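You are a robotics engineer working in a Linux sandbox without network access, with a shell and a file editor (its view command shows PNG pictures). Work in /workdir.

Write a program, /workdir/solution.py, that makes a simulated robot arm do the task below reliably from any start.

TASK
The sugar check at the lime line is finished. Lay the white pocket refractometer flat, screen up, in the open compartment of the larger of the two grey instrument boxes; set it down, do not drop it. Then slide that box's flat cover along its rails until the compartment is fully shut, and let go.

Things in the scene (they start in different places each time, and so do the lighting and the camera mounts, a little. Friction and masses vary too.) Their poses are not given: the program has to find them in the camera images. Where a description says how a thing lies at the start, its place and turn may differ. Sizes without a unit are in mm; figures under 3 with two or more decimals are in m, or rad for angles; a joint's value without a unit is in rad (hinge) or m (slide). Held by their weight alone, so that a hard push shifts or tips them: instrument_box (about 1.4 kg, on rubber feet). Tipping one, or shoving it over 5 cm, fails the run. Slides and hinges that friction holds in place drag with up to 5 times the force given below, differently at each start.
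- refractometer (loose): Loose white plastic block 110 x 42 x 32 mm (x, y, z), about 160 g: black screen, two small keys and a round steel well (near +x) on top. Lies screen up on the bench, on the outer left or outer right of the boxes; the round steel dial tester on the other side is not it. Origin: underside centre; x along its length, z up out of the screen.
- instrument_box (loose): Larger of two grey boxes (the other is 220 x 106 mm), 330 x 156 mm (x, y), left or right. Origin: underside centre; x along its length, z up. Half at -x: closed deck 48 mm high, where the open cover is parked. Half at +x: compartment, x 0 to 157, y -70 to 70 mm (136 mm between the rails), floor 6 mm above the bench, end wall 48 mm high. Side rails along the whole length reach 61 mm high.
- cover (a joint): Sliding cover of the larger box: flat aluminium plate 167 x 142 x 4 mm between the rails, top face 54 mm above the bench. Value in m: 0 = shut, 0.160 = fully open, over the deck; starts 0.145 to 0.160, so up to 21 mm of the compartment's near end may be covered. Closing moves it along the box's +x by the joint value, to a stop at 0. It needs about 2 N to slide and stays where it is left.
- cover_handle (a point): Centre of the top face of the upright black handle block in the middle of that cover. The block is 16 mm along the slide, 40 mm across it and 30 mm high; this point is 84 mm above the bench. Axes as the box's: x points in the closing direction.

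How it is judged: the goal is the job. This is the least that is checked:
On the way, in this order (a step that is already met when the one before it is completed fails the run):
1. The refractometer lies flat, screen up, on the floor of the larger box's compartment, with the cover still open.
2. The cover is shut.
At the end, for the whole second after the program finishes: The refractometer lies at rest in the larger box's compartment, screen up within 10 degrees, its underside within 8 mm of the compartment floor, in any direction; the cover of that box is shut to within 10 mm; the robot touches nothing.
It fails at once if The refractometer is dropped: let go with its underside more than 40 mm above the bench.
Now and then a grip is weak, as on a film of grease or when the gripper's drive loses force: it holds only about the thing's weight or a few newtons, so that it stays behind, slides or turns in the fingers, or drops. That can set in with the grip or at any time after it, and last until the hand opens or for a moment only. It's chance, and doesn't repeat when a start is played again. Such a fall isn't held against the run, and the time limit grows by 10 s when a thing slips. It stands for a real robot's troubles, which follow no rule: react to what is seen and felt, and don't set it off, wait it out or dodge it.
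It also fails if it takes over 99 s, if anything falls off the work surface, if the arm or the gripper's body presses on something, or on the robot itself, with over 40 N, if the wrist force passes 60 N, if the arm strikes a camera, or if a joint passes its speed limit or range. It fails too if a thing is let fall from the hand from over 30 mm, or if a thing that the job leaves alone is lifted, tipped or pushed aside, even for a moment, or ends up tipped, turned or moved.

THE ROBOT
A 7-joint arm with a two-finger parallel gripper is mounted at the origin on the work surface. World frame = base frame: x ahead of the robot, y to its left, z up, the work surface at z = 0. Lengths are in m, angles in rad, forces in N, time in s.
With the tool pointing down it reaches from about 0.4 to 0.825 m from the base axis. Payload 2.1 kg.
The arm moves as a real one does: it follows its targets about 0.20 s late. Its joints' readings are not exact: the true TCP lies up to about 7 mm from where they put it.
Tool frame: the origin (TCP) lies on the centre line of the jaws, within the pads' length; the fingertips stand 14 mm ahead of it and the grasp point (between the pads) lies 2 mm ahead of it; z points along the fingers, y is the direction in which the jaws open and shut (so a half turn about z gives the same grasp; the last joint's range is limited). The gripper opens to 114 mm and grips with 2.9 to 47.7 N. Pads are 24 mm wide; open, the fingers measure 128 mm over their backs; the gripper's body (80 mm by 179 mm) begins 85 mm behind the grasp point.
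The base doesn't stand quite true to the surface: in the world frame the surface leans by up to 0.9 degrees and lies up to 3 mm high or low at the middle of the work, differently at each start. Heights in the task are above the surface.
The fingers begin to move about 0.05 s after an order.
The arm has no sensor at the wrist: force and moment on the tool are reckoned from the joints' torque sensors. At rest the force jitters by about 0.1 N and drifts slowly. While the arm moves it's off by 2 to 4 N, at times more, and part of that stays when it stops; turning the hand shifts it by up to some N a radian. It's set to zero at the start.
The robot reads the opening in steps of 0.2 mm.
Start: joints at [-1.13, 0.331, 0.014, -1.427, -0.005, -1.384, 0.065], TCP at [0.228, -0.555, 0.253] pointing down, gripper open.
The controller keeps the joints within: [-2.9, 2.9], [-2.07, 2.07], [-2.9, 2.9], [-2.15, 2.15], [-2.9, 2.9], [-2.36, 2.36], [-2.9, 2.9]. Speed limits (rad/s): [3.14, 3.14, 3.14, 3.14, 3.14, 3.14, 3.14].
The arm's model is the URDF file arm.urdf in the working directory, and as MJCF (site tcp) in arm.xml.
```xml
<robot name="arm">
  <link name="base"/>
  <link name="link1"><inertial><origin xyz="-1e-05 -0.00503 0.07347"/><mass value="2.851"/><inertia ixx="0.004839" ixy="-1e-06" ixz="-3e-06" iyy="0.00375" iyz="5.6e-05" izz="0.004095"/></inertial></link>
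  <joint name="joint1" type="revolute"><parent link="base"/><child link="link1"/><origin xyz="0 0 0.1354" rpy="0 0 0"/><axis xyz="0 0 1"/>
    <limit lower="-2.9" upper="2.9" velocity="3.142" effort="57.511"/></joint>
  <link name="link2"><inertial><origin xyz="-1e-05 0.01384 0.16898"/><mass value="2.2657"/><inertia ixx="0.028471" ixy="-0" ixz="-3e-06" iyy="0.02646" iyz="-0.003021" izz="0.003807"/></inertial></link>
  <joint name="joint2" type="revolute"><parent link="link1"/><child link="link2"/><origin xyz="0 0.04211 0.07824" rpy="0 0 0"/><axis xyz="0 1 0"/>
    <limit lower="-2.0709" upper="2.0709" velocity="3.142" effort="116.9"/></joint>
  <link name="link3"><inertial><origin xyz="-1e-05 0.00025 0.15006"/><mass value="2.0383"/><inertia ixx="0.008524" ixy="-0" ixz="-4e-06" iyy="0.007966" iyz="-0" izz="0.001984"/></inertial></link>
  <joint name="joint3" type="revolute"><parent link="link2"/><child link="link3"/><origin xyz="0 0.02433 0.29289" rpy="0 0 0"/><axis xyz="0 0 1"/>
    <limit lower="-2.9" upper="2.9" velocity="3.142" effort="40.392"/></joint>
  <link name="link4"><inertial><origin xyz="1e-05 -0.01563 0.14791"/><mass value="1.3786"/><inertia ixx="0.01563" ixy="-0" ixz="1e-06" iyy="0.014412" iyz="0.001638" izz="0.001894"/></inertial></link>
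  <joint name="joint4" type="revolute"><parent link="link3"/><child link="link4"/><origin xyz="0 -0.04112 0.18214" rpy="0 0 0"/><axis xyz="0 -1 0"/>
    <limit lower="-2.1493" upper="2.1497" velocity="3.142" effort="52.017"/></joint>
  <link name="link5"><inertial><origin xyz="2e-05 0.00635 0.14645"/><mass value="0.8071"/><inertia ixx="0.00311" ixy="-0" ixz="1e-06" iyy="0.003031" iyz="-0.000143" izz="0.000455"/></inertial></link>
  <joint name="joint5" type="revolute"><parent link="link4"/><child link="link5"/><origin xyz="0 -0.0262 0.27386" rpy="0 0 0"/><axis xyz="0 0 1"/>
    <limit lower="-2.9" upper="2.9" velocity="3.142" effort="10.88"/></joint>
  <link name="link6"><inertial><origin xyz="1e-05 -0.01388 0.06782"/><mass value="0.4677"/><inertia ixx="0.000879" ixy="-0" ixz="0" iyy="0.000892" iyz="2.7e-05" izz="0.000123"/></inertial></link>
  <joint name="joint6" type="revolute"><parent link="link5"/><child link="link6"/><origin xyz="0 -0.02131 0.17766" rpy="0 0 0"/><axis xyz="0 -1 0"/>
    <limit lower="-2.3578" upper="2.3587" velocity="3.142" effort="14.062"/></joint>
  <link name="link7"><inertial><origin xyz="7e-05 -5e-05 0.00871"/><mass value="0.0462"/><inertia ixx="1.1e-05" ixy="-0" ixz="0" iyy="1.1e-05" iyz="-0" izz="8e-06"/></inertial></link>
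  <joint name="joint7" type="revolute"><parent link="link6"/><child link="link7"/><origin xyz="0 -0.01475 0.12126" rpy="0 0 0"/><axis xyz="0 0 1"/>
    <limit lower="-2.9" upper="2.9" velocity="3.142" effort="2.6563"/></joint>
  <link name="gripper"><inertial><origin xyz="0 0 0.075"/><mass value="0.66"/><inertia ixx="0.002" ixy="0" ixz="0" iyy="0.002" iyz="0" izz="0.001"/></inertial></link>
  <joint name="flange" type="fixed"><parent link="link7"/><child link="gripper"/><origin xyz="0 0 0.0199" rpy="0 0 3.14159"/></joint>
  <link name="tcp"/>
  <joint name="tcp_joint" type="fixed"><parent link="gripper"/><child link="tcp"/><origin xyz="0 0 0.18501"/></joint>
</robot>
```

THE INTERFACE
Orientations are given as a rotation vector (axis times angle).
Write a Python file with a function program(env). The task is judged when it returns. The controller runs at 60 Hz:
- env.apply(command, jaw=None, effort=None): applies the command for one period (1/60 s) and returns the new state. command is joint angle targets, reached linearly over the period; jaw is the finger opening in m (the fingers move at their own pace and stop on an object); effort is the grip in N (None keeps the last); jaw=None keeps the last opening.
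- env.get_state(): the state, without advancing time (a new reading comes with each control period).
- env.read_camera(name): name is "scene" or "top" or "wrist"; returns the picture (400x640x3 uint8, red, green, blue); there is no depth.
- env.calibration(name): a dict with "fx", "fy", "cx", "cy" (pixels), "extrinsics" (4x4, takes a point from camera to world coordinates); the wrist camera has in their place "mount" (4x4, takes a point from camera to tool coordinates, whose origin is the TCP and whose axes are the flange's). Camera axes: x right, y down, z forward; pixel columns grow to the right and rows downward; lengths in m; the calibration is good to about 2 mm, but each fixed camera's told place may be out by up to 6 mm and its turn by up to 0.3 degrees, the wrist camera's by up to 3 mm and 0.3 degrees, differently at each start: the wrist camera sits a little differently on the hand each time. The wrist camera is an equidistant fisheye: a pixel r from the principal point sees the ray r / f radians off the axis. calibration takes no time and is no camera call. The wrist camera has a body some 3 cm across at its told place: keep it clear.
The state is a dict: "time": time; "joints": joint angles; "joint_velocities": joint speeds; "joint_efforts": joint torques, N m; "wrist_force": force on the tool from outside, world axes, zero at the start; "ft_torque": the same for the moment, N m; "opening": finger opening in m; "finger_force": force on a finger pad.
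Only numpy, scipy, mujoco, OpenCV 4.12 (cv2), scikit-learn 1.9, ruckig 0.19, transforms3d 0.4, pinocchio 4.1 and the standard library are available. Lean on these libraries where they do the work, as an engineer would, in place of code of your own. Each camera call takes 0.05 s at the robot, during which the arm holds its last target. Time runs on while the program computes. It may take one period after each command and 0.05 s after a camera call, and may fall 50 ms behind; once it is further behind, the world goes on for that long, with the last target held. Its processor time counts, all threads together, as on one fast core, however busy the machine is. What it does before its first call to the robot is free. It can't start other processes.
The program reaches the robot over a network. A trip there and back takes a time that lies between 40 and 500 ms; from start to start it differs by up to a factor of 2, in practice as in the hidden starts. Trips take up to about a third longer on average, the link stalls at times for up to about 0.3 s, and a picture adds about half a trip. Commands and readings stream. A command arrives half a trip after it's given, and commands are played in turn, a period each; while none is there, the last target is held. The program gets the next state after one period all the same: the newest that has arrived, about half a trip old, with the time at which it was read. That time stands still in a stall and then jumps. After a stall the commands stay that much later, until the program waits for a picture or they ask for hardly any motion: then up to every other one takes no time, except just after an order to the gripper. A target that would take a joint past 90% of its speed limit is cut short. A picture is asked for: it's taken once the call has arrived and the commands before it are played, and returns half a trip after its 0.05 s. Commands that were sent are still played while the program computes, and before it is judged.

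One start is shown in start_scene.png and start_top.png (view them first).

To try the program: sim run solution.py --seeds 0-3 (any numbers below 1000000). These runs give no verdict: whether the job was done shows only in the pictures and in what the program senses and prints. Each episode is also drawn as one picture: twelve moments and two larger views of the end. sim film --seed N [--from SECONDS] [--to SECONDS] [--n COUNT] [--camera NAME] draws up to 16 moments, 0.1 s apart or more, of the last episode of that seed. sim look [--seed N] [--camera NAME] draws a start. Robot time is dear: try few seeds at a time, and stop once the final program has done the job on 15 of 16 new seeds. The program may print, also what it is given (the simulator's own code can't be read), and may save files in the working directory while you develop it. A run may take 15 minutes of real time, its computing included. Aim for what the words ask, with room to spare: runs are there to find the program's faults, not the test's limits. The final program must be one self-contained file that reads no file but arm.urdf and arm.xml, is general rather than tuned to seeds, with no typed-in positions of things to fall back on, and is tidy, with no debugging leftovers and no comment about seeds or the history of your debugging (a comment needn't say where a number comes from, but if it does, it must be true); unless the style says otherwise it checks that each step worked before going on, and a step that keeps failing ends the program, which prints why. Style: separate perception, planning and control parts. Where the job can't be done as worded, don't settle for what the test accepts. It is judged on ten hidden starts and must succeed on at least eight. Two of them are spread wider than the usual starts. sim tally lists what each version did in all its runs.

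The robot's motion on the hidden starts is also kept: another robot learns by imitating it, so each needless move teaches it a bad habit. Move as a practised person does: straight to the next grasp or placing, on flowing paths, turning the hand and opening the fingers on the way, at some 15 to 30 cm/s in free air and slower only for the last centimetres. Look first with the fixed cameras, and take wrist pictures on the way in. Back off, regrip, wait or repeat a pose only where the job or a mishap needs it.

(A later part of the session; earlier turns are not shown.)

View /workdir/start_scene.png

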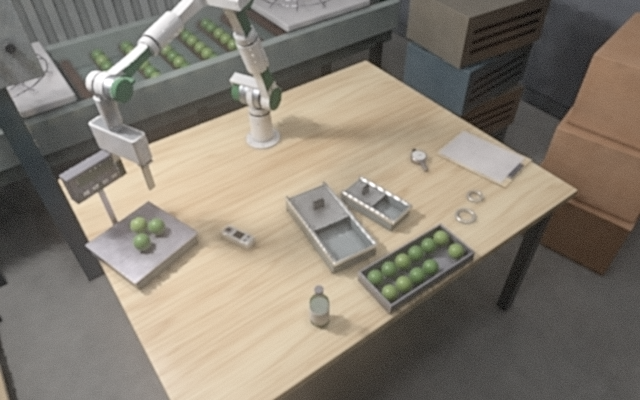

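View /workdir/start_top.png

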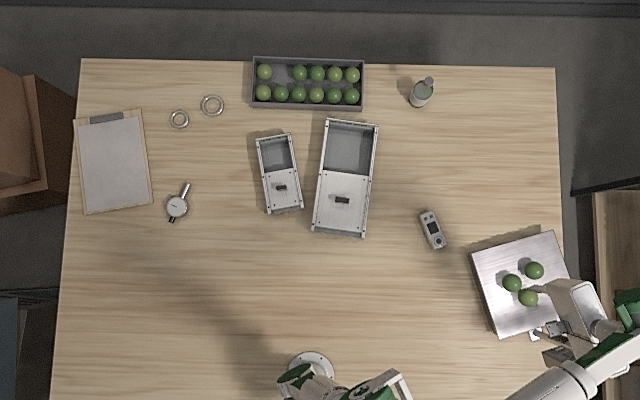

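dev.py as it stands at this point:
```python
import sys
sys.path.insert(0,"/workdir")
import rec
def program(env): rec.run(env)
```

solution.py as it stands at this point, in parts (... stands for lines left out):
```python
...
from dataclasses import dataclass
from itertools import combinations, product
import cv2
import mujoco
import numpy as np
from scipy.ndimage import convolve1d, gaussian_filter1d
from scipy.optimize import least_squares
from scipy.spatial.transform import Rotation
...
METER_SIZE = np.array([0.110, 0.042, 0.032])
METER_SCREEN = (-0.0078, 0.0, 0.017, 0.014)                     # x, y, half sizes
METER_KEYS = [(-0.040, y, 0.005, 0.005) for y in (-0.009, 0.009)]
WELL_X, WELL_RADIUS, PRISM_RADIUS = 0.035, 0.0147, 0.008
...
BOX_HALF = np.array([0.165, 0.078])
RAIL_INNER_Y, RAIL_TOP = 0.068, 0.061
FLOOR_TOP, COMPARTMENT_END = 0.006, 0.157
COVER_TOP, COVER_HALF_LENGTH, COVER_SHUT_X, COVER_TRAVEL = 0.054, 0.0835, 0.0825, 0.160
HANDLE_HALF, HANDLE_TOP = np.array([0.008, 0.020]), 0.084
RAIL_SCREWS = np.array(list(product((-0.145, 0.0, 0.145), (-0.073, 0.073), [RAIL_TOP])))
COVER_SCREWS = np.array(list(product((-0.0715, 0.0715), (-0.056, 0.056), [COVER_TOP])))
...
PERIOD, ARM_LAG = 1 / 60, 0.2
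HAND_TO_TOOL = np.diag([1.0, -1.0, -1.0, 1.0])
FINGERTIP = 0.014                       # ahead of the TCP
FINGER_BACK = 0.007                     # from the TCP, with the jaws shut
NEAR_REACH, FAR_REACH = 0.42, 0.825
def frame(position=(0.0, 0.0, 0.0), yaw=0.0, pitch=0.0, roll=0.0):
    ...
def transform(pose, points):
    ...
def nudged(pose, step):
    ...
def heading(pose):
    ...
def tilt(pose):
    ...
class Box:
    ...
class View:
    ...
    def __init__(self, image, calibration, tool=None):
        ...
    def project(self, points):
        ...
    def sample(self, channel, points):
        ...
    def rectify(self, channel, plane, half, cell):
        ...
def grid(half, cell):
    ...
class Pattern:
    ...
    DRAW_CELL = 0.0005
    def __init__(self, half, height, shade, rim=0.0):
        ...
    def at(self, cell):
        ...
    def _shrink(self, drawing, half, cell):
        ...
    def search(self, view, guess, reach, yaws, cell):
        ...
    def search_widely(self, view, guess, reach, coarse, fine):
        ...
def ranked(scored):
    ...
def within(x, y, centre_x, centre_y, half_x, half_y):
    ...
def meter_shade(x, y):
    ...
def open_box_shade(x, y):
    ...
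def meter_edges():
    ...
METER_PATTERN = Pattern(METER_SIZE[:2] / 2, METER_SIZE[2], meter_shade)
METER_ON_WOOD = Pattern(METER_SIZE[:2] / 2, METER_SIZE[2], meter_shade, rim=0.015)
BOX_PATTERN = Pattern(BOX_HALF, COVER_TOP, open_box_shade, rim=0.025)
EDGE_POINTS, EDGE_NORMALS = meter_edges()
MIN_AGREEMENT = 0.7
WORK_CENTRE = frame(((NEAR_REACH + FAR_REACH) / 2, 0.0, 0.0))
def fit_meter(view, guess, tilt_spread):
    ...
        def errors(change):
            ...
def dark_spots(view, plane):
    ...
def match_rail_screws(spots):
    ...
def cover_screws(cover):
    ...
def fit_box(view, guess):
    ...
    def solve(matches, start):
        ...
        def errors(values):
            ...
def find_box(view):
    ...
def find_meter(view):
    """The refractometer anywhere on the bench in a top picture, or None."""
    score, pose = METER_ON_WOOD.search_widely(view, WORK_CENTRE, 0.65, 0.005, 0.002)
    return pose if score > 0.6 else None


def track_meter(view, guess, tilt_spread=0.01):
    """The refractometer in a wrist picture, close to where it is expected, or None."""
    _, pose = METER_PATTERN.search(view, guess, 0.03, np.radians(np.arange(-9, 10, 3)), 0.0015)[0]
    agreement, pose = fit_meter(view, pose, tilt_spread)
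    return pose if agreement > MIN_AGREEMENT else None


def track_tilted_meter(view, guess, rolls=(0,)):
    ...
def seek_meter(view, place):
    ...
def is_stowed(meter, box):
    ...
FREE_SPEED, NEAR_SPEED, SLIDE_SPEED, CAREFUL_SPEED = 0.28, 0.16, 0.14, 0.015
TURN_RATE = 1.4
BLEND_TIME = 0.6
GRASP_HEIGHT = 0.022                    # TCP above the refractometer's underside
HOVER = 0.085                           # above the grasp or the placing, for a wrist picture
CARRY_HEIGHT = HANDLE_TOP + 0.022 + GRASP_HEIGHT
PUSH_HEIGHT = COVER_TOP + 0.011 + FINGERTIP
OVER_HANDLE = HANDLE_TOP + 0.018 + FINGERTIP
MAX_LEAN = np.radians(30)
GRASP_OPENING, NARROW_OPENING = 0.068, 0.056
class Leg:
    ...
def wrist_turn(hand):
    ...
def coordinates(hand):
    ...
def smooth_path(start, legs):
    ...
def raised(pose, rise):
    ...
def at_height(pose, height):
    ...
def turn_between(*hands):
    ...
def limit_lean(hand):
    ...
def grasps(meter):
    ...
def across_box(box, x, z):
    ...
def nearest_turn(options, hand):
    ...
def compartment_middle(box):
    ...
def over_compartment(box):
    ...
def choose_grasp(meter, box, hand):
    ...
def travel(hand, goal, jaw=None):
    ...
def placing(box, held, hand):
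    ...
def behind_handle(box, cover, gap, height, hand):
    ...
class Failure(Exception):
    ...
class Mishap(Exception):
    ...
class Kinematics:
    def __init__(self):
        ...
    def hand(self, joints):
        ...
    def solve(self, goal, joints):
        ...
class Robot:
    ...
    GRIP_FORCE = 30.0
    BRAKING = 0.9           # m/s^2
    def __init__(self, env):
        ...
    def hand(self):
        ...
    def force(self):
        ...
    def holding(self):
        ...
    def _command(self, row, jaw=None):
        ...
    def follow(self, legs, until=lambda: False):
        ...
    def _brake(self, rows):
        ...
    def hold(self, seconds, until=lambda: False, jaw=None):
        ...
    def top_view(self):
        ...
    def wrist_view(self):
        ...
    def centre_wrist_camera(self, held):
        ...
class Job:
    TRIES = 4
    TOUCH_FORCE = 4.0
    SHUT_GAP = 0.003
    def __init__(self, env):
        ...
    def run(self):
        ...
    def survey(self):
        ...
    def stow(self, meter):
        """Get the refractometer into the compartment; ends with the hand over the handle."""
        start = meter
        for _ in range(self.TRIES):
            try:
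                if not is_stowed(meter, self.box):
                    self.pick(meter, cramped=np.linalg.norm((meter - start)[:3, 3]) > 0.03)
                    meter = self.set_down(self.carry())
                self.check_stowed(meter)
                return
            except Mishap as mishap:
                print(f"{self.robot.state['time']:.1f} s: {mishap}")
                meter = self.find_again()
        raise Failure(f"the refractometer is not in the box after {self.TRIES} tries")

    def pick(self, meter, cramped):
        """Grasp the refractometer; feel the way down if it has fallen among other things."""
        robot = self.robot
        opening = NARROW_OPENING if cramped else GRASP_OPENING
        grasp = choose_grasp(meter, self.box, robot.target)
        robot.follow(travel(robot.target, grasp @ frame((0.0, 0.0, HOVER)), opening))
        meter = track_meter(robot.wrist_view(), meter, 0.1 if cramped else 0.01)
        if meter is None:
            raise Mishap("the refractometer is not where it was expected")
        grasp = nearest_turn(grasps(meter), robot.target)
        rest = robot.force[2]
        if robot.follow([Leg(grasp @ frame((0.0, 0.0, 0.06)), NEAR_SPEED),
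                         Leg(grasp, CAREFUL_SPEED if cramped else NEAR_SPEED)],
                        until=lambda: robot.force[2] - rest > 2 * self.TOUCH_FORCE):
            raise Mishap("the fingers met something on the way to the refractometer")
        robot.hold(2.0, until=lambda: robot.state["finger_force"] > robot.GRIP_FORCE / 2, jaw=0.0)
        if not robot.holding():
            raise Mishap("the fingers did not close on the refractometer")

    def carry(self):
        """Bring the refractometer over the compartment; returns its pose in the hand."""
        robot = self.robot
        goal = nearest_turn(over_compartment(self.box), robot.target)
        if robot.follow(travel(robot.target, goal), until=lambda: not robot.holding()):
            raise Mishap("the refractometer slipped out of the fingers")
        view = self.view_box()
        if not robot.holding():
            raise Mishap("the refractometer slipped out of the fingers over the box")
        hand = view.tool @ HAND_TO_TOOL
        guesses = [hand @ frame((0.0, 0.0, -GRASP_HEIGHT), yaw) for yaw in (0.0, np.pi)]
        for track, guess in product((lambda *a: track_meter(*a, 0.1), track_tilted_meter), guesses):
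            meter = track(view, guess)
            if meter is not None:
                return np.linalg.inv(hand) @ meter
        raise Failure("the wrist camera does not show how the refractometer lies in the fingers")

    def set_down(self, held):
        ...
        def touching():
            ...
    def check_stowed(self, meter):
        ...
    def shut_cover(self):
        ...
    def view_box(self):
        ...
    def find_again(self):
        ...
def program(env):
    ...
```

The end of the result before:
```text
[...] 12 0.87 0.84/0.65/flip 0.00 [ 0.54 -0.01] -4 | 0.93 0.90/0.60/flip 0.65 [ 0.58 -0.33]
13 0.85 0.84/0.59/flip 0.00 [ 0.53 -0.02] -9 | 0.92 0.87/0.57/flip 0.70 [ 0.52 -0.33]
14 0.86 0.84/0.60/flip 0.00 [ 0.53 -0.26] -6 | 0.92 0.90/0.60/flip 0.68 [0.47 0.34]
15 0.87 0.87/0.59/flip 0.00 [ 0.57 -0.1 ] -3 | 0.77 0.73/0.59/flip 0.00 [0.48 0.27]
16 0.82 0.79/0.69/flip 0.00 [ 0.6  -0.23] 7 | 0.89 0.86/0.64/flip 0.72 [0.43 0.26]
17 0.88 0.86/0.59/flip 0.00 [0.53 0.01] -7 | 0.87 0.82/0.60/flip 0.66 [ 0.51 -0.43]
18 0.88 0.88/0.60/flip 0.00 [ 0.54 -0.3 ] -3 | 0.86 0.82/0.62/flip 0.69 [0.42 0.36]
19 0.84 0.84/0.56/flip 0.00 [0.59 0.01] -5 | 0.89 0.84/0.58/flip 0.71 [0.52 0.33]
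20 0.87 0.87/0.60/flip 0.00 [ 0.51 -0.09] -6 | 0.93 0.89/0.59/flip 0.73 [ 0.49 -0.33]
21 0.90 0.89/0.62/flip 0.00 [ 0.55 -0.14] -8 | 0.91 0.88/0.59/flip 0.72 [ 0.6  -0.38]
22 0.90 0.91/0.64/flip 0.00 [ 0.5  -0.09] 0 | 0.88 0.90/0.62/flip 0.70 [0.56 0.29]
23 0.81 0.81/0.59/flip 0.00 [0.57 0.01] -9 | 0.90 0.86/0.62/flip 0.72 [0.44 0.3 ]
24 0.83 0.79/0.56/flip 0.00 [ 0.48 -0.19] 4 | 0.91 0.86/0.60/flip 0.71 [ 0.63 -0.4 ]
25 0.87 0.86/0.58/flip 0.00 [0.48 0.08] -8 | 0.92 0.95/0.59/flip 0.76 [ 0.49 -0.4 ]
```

```bash
cd /workdir; python3 - <<'E'
s=open('solution.py').read()
s=s.replace("""    _, pose = METER_PATTERN.search(view, guess, 0.03, np.radians(np.arange(-9, 10, 3)), 0.0015)[0]
""","""    turns = np.radians(np.add.outer((0, 180), (-8, -4, 0, 4, 8))).ravel()
    _, pose = METER_PATTERN.search(view, guess, 0.03, turns, 0.0015)[0]
""").replace("return pose if score > 0.6 else","return pose if score > 0.66 else")
s=s.replace("""        guesses = [hand @ frame((0.0, 0.0, -GRASP_HEIGHT), yaw) for yaw in (0.0, np.pi)]
        for track, guess in product((lambda *a: track_meter(*a, 0.1), track_tilted_meter), guesses):
            meter = track(view, guess)
            if meter is not None:
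                return np.linalg.inv(hand) @ meter
        raise Failure("the wrist camera does not show how the refractometer lies in the fingers")
""","""        meter = track_meter(view, hand @ held, 0.1)
        if meter is None:
            meter = track_tilted_meter(view, hand @ held)
        if meter is None:
            raise Failure("the wrist camera does not show how the refractometer lies in the hand")
        return np.linalg.inv(hand) @ meter
""").replace("def carry(self):","def carry(self, held):").replace("""                    self.pick(meter, cramped=np.linalg.norm((meter - start)[:3, 3]) > 0.03)
                    meter = self.set_down(self.carry())""","""                    held = self.pick(meter, cramped=np.linalg.norm((meter - start)[:3, 3]) > 0.03)
                    meter = self.set_down(self.carry(held))""").replace("""did not close on the refractometer")
""","""did not close on the refractometer")
        return np.linalg.inv(grasp) @ meter
""")
open('solution.py','w').write(s)
E
sim run dev.py --seeds 2-3
```

```text
seed 2: ran (19.97 s, 0.38 s of it while the program computed)
  peaks (forces smoothed over 0.04 s; joint_speed as a share of its limit): {'wrist_N': 12.13, 'joint_speed': 0.3}
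  printed:
    0.4 find_box 0.15s (array([555.9,  69.4,   0. ,  -7.5,   0. ,   0. ]), 160.0)
    0.6 find_meter 0.16s [ 512.5 -444.6    0.  -168.     0.     0. ]
    3.0 track_meter 0.02s [ 503.9 -453.8   -4.7 -167.7   -0.3   -0. ]
    8.4 fit_box 0.04s (array([554.9,  60.9,   1.7,  -8.9,  -0.5,   0.5]), np.float64(156.0))
    8.4 track_meter 0.02s [635.9  56.7  90.5 -97.5  -1.   -0.5]
    12.8 fit_box 0.03s (array([554.1,  60.7,   1. ,  -9. ,  -0.3,   0.5]), np.float64(155.1))
    12.8 track_meter 0.02s [640.7  48.1   5.9 -99.2  -0.3   1. ]
    18.5 fit_box 0.03s (array([555.6,  60.6,   2.1,  -9. ,  -0.1,   0.5]), np.float64(-0.1))
    Done: the refractometer is in the box and the cover is shut.
    data/run_4488555527.pkl
seed 3: ran (20.8 s, 0.45 s of it while the program computed)
  peaks (forces smoothed over 0.04 s; joint_speed as a share of its limit): {'wrist_N': 11.24, 'joint_speed': 0.23}
  printed:
    0.4 find_box 0.14s (array([586.4, -97.2,   0. ,   1.5,   0. ,   0. ]), 160.0)
    0.5 find_meter 0.17s [540.3 306.1   0.  103.5   0.    0. ]
    5.0 track_meter 0.02s [544.8 304.9   2.  104.8  -0.4  -0.1]
    9.7 fit_box 0.04s (array([587.3, -99.1,   1.5,   1.2,  -1.2,   0.5]), np.float64(155.7))
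    9.8 track_meter 0.02s [668.7 -94.   88.6  91.6  -0.9  -0.8]
    13.7 fit_box 0.04s (array([585.2, -98.9,   0.7,   1.2,  -1. ,   0.4]), np.float64(154.3))
    13.8 track_meter 0.02s [671.3 -96.9   8.4  90.7  -0.9  -2.6]
    19.4 fit_box 0.03s (array([586.2, -99.2,   1.6,   1.3,  -0.8,   0.4]), np.float64(-0.5))
    Done: the refractometer is in the box and the cover is shut.
    data/run_4490061833.pkl
seed 2 drawn, picture: /workdir/pics/film_5_2.png
seed 3 drawn, picture: /workdir/pics/film_5_3.png
2 run
```

View /workdir/pics/film_5_3.png

```bash
cd /workdir; cat > an3.py <<'E'
import sys,pickle,numpy as np,cv2
import solution as S
np.set_printoptions(precision=1,suppress=True,linewidth=200)
K=S.Kinematics();ims=[]
for f in sys.argv[1:]:
    d=pickle.load(open(f,'rb'));ims.append(np.hstack([p['im'][:,:,::-1] for p in d['pics'][1:5]]))
    B=[(c[1],c[3]) for c in d['calls'] if c[0]=='fit_box']
    iB,iC,iD=[d['pics'][b[0]]['i'] for b in B[-3:]]
    print(f,'place');I=np.linalg.inv(B[-3][1][0])
    for i in range(iB+40,iB+150,5):
        q,j,s=d['log'][i];print(round(s['time'],2),(I@K.hand(q))[:3,3]*1e3,(I@K.hand(s['joints']))[:3,3]*1e3,s['wrist_force'],round(s['opening']*1e3,1),round(s['finger_force']))
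    print('push, cover',B[-2][1][1]);I=np.linalg.inv(B[-2][1][0])
    for i in range(iC,iD,6):
        q,j,s=d['log'][i];print(round(s['time'],2),(I@K.hand(q))[:3,3]*1e3,(I@K.hand(s['joints']))[:3,3]*1e3,I[:3,:3]@s['wrist_force'],round(s['opening']*1e3,1),round(s['finger_force']))
cv2.imwrite('m.png',cv2.resize(np.vstack(ims),None,fx=.78,fy=.78,interpolation=cv2.INTER_AREA))
E
python3 an3.py data/run_*
```

View /workdir/m.png

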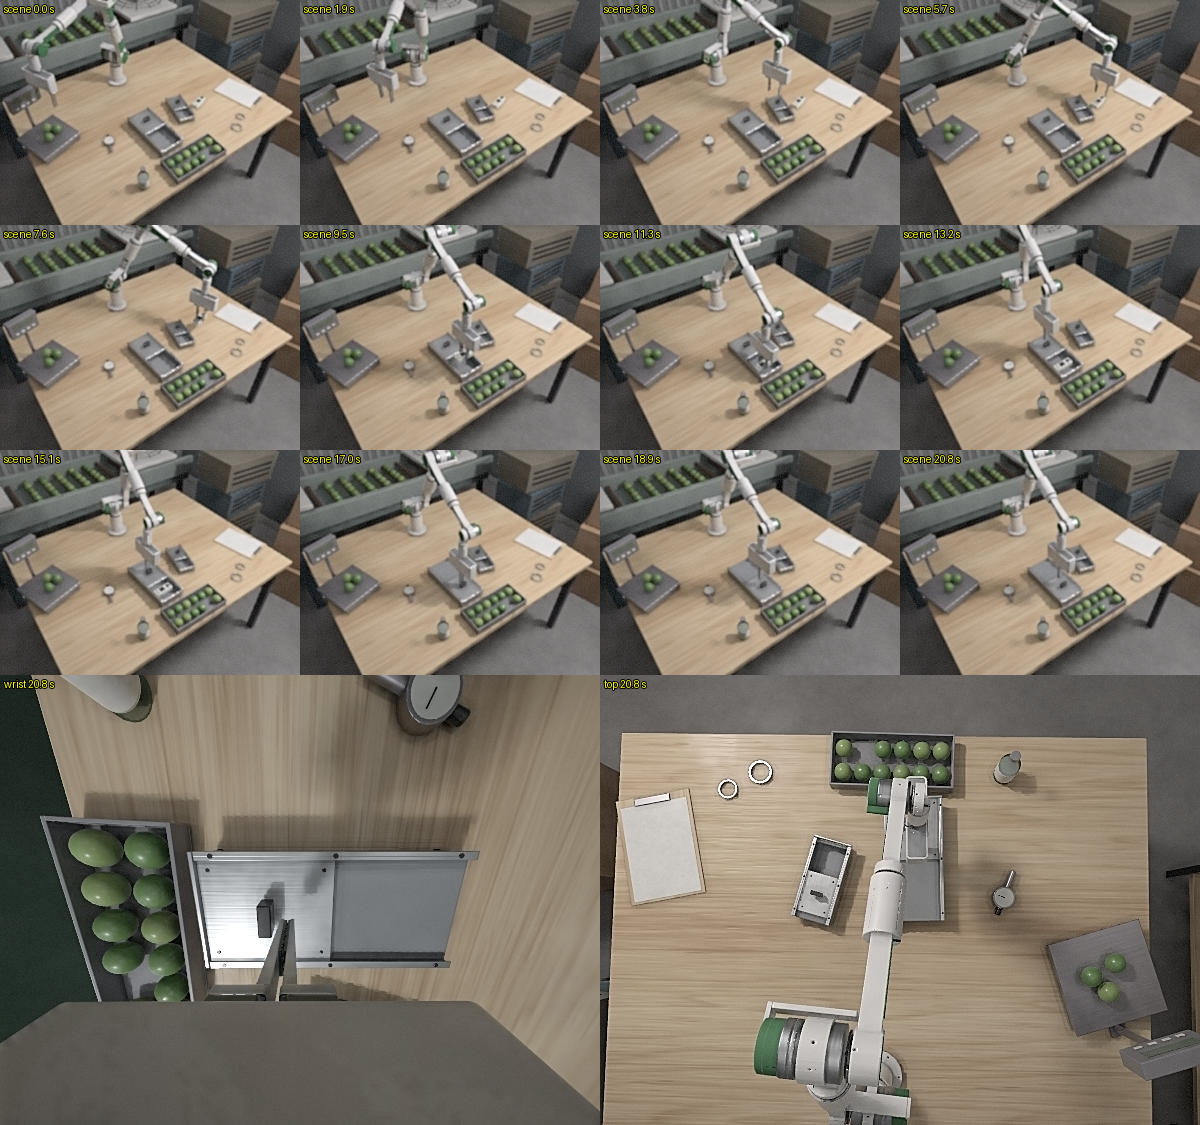

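```text
data/run_4488555527.pkl place
9.1 [84.1  1.4 56. ] [ 84.9  11.1 106.7] [-1.2  1.9  0.1] 41.8 30
9.18 [84.   1.3 46.5] [84.5  8.4 99.7] [-1.4  0.3 -0.7] 41.8 30
9.27 [84.   1.2 39.3] [83.8  5.4 90.1] [-0.5  0.8 -1.2] 41.8 30
9.35 [83.9  1.2 34.4] [82.6  2.9 78.8] [-1.4  1.3  0.4] 41.8 30
9.43 [83.9  1.1 31.4] [83.2  1.9 67.2] [-1.4  0.4 -0.2] 41.8 30
9.52 [83.9  1.1 29.6] [83.4  1.4 56.4] [-1.6 -0.2 -0.9] 41.8 30
9.6 [83.9  1.1 28.6] [83.4  1.4 47.3] [-1.7  1.1 -0.9] 41.8 30
9.68 [83.9  1.1 28. ] [83.5  1.3 40.4] [-0.9  1.2 -0.6] 41.8 30
9.77 [83.9  1.1 27.6] [83.6  1.2 35.6] [-1.4  1.1 -0.5] 41.8 30
9.85 [83.9  1.1 27.1] [83.7  1.3 32.4] [-1.6  1.1 -1.1] 41.8 30
9.93 [83.9  1.1 26.7] [83.8  1.3 30.4] [-1.7  0.6 -1.8] 41.8 30
10.02 [83.9  1.1 26.3] [83.9  1.3 29.2] [-1.6  0.5 -1.5] 41.8 30
10.1 [83.9  1.1 25.9] [83.9  1.3 28.5] [-1.3  0.8 -1.1] 41.8 30
10.18 [83.9  1.1 25.6] [84.3  1.2 28.3] [-1.7  0.4  0.6] 41.8 30
10.27 [83.8  1.1 25.3] [84.2  1.2 28.2] [-2.1  0.6  2.1] 41.8 30
10.35 [83.8  1.1 25.1] [84.2  1.2 28. ] [-2.6  0.9  4.2] 41.8 30
10.43 [83.8  1.1 25.1] [84.2  1.3 27.9] [-3.   1.   6.4] 41.8 30
10.52 [83.8  1.1 25.1] [84.2  1.3 27.8] [-3.5  1.1  7.3] 41.8 30
10.6 [83.8  1.1 25.1] [84.3  1.4 27.6] [-4.5 -0.1  2.9] 42.0 8
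10.68 [83.8  1.1 25.1] [86.5  1.9 25.6] [-0.4  1.4  0.4] 49.3 0
10.77 [83.8  1.1 25.1] [84.2  1.2 25. ] [0.1 0.8 0.3] 59.8 0
10.85 [83.9  1.1 26.5] [83.4  1.  24.7] [-0.2  0.4  0.1] 66.5 0
push, cover 0.15511115127517386
12.82 [-100.1    0.4  116.4] [-99.6   0.3 116.5] [-0.6 -0.2  0.5] 0.5 0
12.93 [-100.     0.4  116.2] [-99.9   0.3 116.4] [-0.6 -0.4  0.6] 0.5 0
13.03 [-99.9   0.3 114.6] [-100.     0.3  116.4] [-0.5 -0.2  0.5] 0.5 0
13.12 [-99.4   0.2 109.1] [-100.     0.3  116.4] [-0.5 -0.3  0.4] 0.5 0
13.22 [-98.5   0.1  99.4] [-100.     0.4  116.4] [-0.6 -0.3  0.5] 0.5 0
13.32 [-96.7   0.   88.9] [-99.9   0.5 116.2] [-0.6 -0.4  0.6] 0.5 0
13.43 [-93.6  -0.   81.9] [-99.4   0.8 115.1] [-1.2 -1.   0.9] 0.5 0
13.52 [-88.4  -0.   79.4] [-99.    1.  110.2] [-2.2 -0.1  1.8] 0.5 0
13.62 [-80.6  -0.   79. ] [-98.3   1.  100.6] [-0.4  1.4  0.4] 0.5 0
13.72 [-69.7  -0.   79. ] [-96.7   0.7  91.2] [-1.8  0.8 -0.3] 0.5 0
13.82 [-56.6  -0.   79. ] [-93.8   0.4  84. ] [-0.5  0.3  0.4] 0.5 0
13.93 [-42.7  -0.   79. ] [-91.2  -0.9  79.5] [-2.3  0.2  0.4] 0.5 0
14.03 [-28.7  -0.   79. ] [-86.6  -0.9  78.6] [-13.    0.2  10.5] 0.5 5
14.12 [-14.7  -0.   79. ] [-75.5  -0.8  78.6] [-10.4   0.2   9.1] 0.5 4
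14.22 [-0.7 -0.  79. ] [-63.2  -0.8  78.6] [-10.4  -0.    8.6] 0.5 4
14.32 [13.2 -0.  79. ] [-49.8  -0.8  78.6] [-10.2   0.3   8.9] 0.5 4
14.43 [27.2 -0.  79. ] [-36.1  -0.8  78.5] [-10.   -0.7   8.3] 0.5 4
14.53 [40.2 -0.  79. ] [-22.2  -0.8  78.5] [-10.6  -0.6   8.4] 0.5 4
14.62 [50.4 -0.  79. ] [-8.3 -0.8 78.5] [-9.6  0.   8.5] 0.5 4
14.72 [56.5 -0.  79. ] [ 5.7 -0.8 78.5] [-9.8 -1.1  7.3] 0.5 4
14.82 [59.2 -0.  79. ] [19.5 -0.8 78.5] [-10.6  -1.9   7.8] 0.5 4
14.93 [60.3 -0.  79. ] [32.2 -0.8 78.4] [-10.4  -0.4   7.4] 0.5 4
15.03 [61.3 -0.  79. ] [42.4 -0.8 78.4] [-10.7  -0.7   7.5] 0.5 4
15.12 [62.3 -0.  79. ] [49.  -0.8 78.4] [-11.   -0.4   7.5] 0.5 4
15.22 [63.3 -0.  79. ] [52.7 -0.8 78.4] [-10.5  -0.5   7.4] 0.5 4
15.32 [64.3 -0.  79. ] [54.7 -0.8 78.3] [-10.1  -0.    7.2] 0.5 4
15.43 [65.3 -0.  79. ] [56.1 -0.8 78.4] [-9.3  0.   7.6] 0.5 4
15.53 [66.3 -0.  79. ] [57.2 -0.8 78.4] [-9.9  0.2  7.9] 0.5 4
15.62 [67.3 -0.  79. ] [58.3 -0.8 78.4] [-10.1   0.2   7.8] 0.5 4
15.72 [68.3 -0.  79. ] [59.3 -0.8 78.4] [-10.   -0.4   7.6] 0.5 4
15.82 [69.3 -0.  79. ] [60.3 -0.8 78.4] [-10.4   0.4   7.3] 0.5 4
15.93 [70.3 -0.  79. ] [61.3 -0.8 78.4] [-10.5   0.6   7.8] 0.5 4
16.02 [71.3 -0.  79. ] [62.3 -0.8 78.3] [-10.5   0.2   8.2] 0.5 4
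16.12 [72. -0. 79.] [63.2 -0.8 78.3] [-10.5   0.3   8.1] 0.5 4
16.23 [72.4 -0.  79. ] [64.3 -0.8 78.4] [-9.8 -0.3  8. ] 0.5 4
16.32 [72.5 -0.  79. ] [65.2 -0.8 78.4] [-9.6 -0.1  7.4] 0.5 4
16.43 [72.5 -0.  79. ] [66.2 -0.8 78.4] [-9.4  0.   7.1] 0.5 4
16.52 [72.5 -0.  79. ] [66.8 -0.8 78.4] [-9.1 -0.2  7.1] 0.5 4
16.62 [72.5  0.  79. ] [67.3 -0.8 78.4] [-9.5  0.1  7.1] 0.5 4
16.73 [72.5  0.  79. ] [67.5 -0.8 78.3] [-9.4 -0.2  7.1] 0.5 4
16.82 [72.5  0.  79. ] [67.5 -0.8 78.4] [-9.6 -0.2  7.2] 0.5 4
16.93 [72.5  0.  79. ] [67.5 -0.8 78.4] [-9.6 -0.2  7.2] 0.5 4
17.02 [72.5  0.  79. ] [67.5 -0.8 78.3] [-9.5 -0.3  7.1] 0.5 4
17.12 [71.8 -0.  79.2] [67.5 -0.8 78.4] [-9.5 -0.3  7. ] 0.5 4
17.23 [69.2 -0.  80.3] [67.5 -0.8 78.4] [-9.5 -0.2  7.1] 0.5 4
17.32 [64.4 -0.  83.5] [67.5 -0.8 78.4] [-9.6 -0.2  7.1] 0.5 4
17.43 [59.5 -0.  90.4] [67.5 -0.8 78.3] [-9.6 -0.3  7.1] 0.5 4
17.52 [ 56.5  -0.  100.2] [67.5 -0.8 78.4] [-9.5 -0.3  7. ] 0.5 4
17.62 [ 55.6  -0.  109.2] [67.4 -0.8 78.5] [-4.4  0.3 -0.3] 0.5 1
17.73 [ 55.5  -0.  114.4] [67.3 -0.6 81.9] [-1.7  0.4 -1.1] 0.5 0
17.82 [ 55.5  -0.  115.9] [62.7 -0.5 89.5] [-0.8  1.  -1.1] 0.5 0
17.93 [ 55.5   0.  116. ] [57.9 -0.8 98.7] [-1.1  0.7 -1.4] 0.5 0
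18.02 [ 55.5  -0.  116. ] [ 56.1  -0.6 105.7] [-0.3  0.1 -0.9] 0.5 0
18.12 [ 55.5  -0.  116. ] [ 53.6  -0.9 110.9] [-1.3  1.1 -0.5] 0.5 0
data/run_4490061833.pkl place
10.46 [83.6  0.2 53.7] [ 85.9   1.6 100.6] [-2.  -0.7 -1.5] 41.8 30
10.55 [83.4  0.1 45. ] [85.3  1.  89.9] [ 0.2 -0.2 -2.3] 41.8 30
10.63 [83.3  0.  38.7] [84.7  0.5 78.4] [-0.2 -1.3 -2.5] 41.8 30
10.72 [83.2  0.  34.6] [84.2  0.3 66.7] [ 0.6 -1.  -2.9] 41.8 30
10.8 [83.1 -0.  32.2] [83.7  0.1 56. ] [-0.  -0.9 -1.9] 41.8 30
10.88 [83.1 -0.  30.9] [83.4  0.  47.4] [-0.3 -0.7 -1.6] 41.8 30
10.97 [83.1 -0.  30.2] [83.2 -0.  40.9] [-0.2 -0.2 -2.5] 41.8 30
11.05 [83.1 -0.  29.7] [83.2 -0.1 36.4] [-0.2 -1.  -2.3] 41.8 30
11.12 [83.1 -0.  29.3] [83.2 -0.1 33.8] [ 0.4 -0.6 -2.4] 41.8 30
11.22 [83.1 -0.  28.8] [83.2 -0.1 32. ] [ 0.1 -1.2 -2.1] 41.8 30
11.29 [83.1 -0.  28.4] [83.3 -0.2 31.4] [-0.5 -0.8 -0.8] 41.8 30
11.38 [83.1 -0.  28.1] [83.3 -0.2 31.3] [-0.5 -0.9  1. ] 41.8 30
11.47 [83.1 -0.  28. ] [83.2 -0.2 31.2] [-0.7 -0.9  2.5] 41.8 30
11.54 [83.1 -0.  28. ] [83.2 -0.3 31.1] [-0.9 -1.   4.2] 41.8 30
11.63 [83.1 -0.  28. ] [83.5 -0.5 30.5] [-1.  -1.1  0.3] 42.8 0
11.72 [83.1 -0.  28. ] [84.  -0.2 27.9] [-0.6 -0.9 -1.4] 51.2 0
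11.79 [83.1 -0.  28.2] [83.5 -0.2 27.4] [-0.7 -1.2 -1.1] 60.9 0
11.88 [83.1 -0.  30.1] [83.5 -0.2 27.4] [-0.5 -1.  -1.2] 67.0 0
11.97 [83.2  0.  36.2] [83.2 -0.2 27.4] [-0.2 -0.9 -1.2] 67.8 0
12.05 [83.1  0.1 48.1] [83.  -0.2 27.4] [-0.4 -0.9 -1.3] 68.0 0
12.13 [81.1  0.2 64.3] [82.4 -0.1 27.4] [ 0.2 -0.6 -1.8] 68.0 0
12.22 [74.6  0.3 80.7] [80.7  0.1 27.7] [ 0.2 -0.7 -2.5] 68.0 0
push, cover 0.1543034886635492
13.78 [-98.6  -0.6 116.3] [-98.5  -0.6 116.5] [ 1.2 -0.2 -1.1] 0.5 0
13.88 [-98.6  -0.6 116.2] [-98.6  -0.6 116.4] [ 1.4 -0.  -1.1] 0.5 0
13.98 [-98.6  -0.5 114.6] [-98.6  -0.7 116.4] [ 1.3 -0.  -1.1] 0.5 0
14.08 [-98.3  -0.3 109.1] [-98.6  -0.6 116.3] [ 1.3  0.1 -1.1] 0.5 0
14.18 [-97.6  -0.1  99.4] [-98.6  -0.6 116.2] [ 1.2  0.1 -1. ] 0.5 0
14.28 [-95.9  -0.   88.9] [-98.3  -0.6 115.8] [ 0.9 -0.2 -1.1] 0.5 0
14.38 [-92.7   0.   81.9] [-97.8  -0.9 112.2] [ 0.5 -1.  -0.2] 0.5 0
14.48 [-87.6   0.   79.4] [-97.4  -1.  104. ] [-0.8  0.1 -0.6] 0.5 0
14.57 [-79.8   0.   79. ] [-96.5  -0.8  95. ] [-2.1 -0.6 -0.6] 0.5 0
14.68 [-69.   0.  79.] [-94.   -0.5  86.2] [-1.3 -0.1 -1.1] 0.5 0
14.78 [-55.9   0.   79. ] [-91.8   0.1  80.4] [-1.5 -1.2 -1.3] 0.5 0
14.88 [-42.1   0.   79. ] [-86.6   0.3  78.7] [-6.7 -0.4  4.7] 0.5 3
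14.98 [-28.2   0.   79. ] [-76.9   0.1  78.5] [-6.8 -0.4  3.3] 0.5 3
15.07 [-14.3   0.   79. ] [-66.3   0.1  78.4] [-7.3 -1.   3.9] 0.5 3
15.18 [-0.4  0.  79. ] [-52.1   0.1  78.4] [-6.   0.3  4.3] 0.5 3
15.28 [13.5  0.  79. ] [-38.4   0.1  78.5] [-6.7  0.6  4. ] 0.5 3
15.38 [27.3  0.  79. ] [-24.6   0.1  78.4] [-6.3 -0.1  3.9] 0.5 3
15.48 [40.3  0.  79. ] [-10.7   0.1  78.5] [-6.1  0.1  2.9] 0.5 3
15.58 [50.5  0.  79. ] [ 3.2  0.1 78.4] [-7.   0.7  3.3] 0.5 3
15.68 [56.5  0.  79. ] [17.   0.1 78.4] [-5.1  0.6  3.8] 0.5 3
15.78 [59.2  0.  79. ] [29.2  0.1 78.4] [-4.8 -0.   3.6] 0.5 3
15.88 [60.3  0.  79. ] [41.4  0.1 78.4] [-6.5 -0.4  3.5] 0.5 3
15.98 [61.3  0.  79. ] [49.9  0.1 78.4] [-5.6 -1.   3.5] 0.5 2
16.08 [62.3  0.  79. ] [55.1  0.2 78.4] [-5.8 -0.7  0.5] 0.5 2
16.18 [63.3  0.  79. ] [57.7  0.1 78.4] [-6.1 -0.9  1.4] 0.5 2
16.28 [64.3  0.  79. ] [59.7  0.1 78.4] [-6.2 -0.6  1.8] 0.5 2
16.38 [65.3  0.  79. ] [61.   0.1 78.4] [-6.2 -0.8  0.9] 0.5 2
16.48 [66.3  0.  79. ] [62.2  0.1 78.4] [-6.3 -0.7  0.5] 0.5 2
16.58 [67.3  0.  79. ] [63.3  0.1 78.5] [-6.6 -0.2 -0.3] 0.5 2
16.68 [68.3  0.  79. ] [64.4  0.1 78.4] [-7.  -0.3 -0.7] 0.5 2
16.78 [69.3  0.  79. ] [65.4  0.1 78.5] [-7.2 -0.8 -1.1] 0.5 2
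16.88 [70.3  0.  79. ] [66.4  0.2 78.5] [-7.3 -0.6 -1.6] 0.5 2
16.98 [71.3  0.  79. ] [67.5  0.2 78.5] [-7.2 -0.1 -1.8] 0.5 2
17.08 [72.  0. 79.] [68.   0.1 78.5] [-7.6  0.1 -1.2] 0.5 3
17.18 [72.4  0.  79. ] [68.1  0.2 78.5] [-8.8  0.7  0.1] 0.5 3
17.28 [72.5  0.  79. ] [68.1  0.2 78.5] [-9.9  0.8  1.1] 0.5 4
17.38 [72.5  0.  79. ] [68.1  0.2 78.5] [-11.3   1.2   2.2] 0.5 5
17.48 [72.5 -0.  79. ] [68.1  0.1 78.5] [-11.9   1.3   2.7] 0.5 5
17.58 [72.5  0.  79. ] [68.1  0.1 78.5] [-12.1   1.5   2.8] 0.5 5
17.68 [72.5  0.  79. ] [68.1  0.1 78.5] [-12.2   1.5   2.9] 0.5 5
17.77 [72.5  0.  79. ] [68.1  0.1 78.5] [-12.2   1.5   2.9] 0.5 5
17.88 [72.5  0.  79. ] [68.1  0.2 78.4] [-12.2   1.5   2.9] 0.5 5
17.98 [72.5 -0.  79. ] [68.1  0.1 78.5] [-12.3   1.5   2.9] 0.5 5
18.08 [71.8  0.  79.2] [68.1  0.2 78.5] [-12.2   1.5   3. ] 0.5 5
18.18 [69.2  0.  80.3] [68.1  0.1 78.5] [-12.2   1.4   2.9] 0.5 5
18.28 [64.4  0.  83.5] [68.1  0.2 78.5] [-12.2   1.5   3. ] 0.5 5
18.38 [59.5  0.  90.4] [68.1  0.2 78.5] [-12.1   1.4   3. ] 0.5 5
18.48 [ 56.5   0.  100.2] [68.1  0.1 78.5] [-9.6  1.1 -0.6] 0.5 4
18.58 [ 55.6   0.  109.2] [68.   0.1 79.8] [-3.  -0.  -4.6] 0.5 1
18.68 [ 55.5   0.  114.4] [68.  -0.1 88. ] [-0.4  0.6 -3. ] 0.5 0
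18.78 [ 55.5   0.  115.9] [63.4  0.9 97.1] [ 0.7 -0.5 -3. ] 0.5 0
18.88 [ 55.5  -0.  116. ] [ 59.2   2.1 104.8] [ 0.4  0.4 -1.8] 0.5 0
18.98 [ 55.5   0.  116. ] [ 57.1   1.3 110.5] [-0.  -0.8 -2.6] 0.5 0
19.08 [ 55.5   0.  116. ] [ 54.1   1.2 112.9] [ 0.8 -0.7 -2.4] 0.5 0
```

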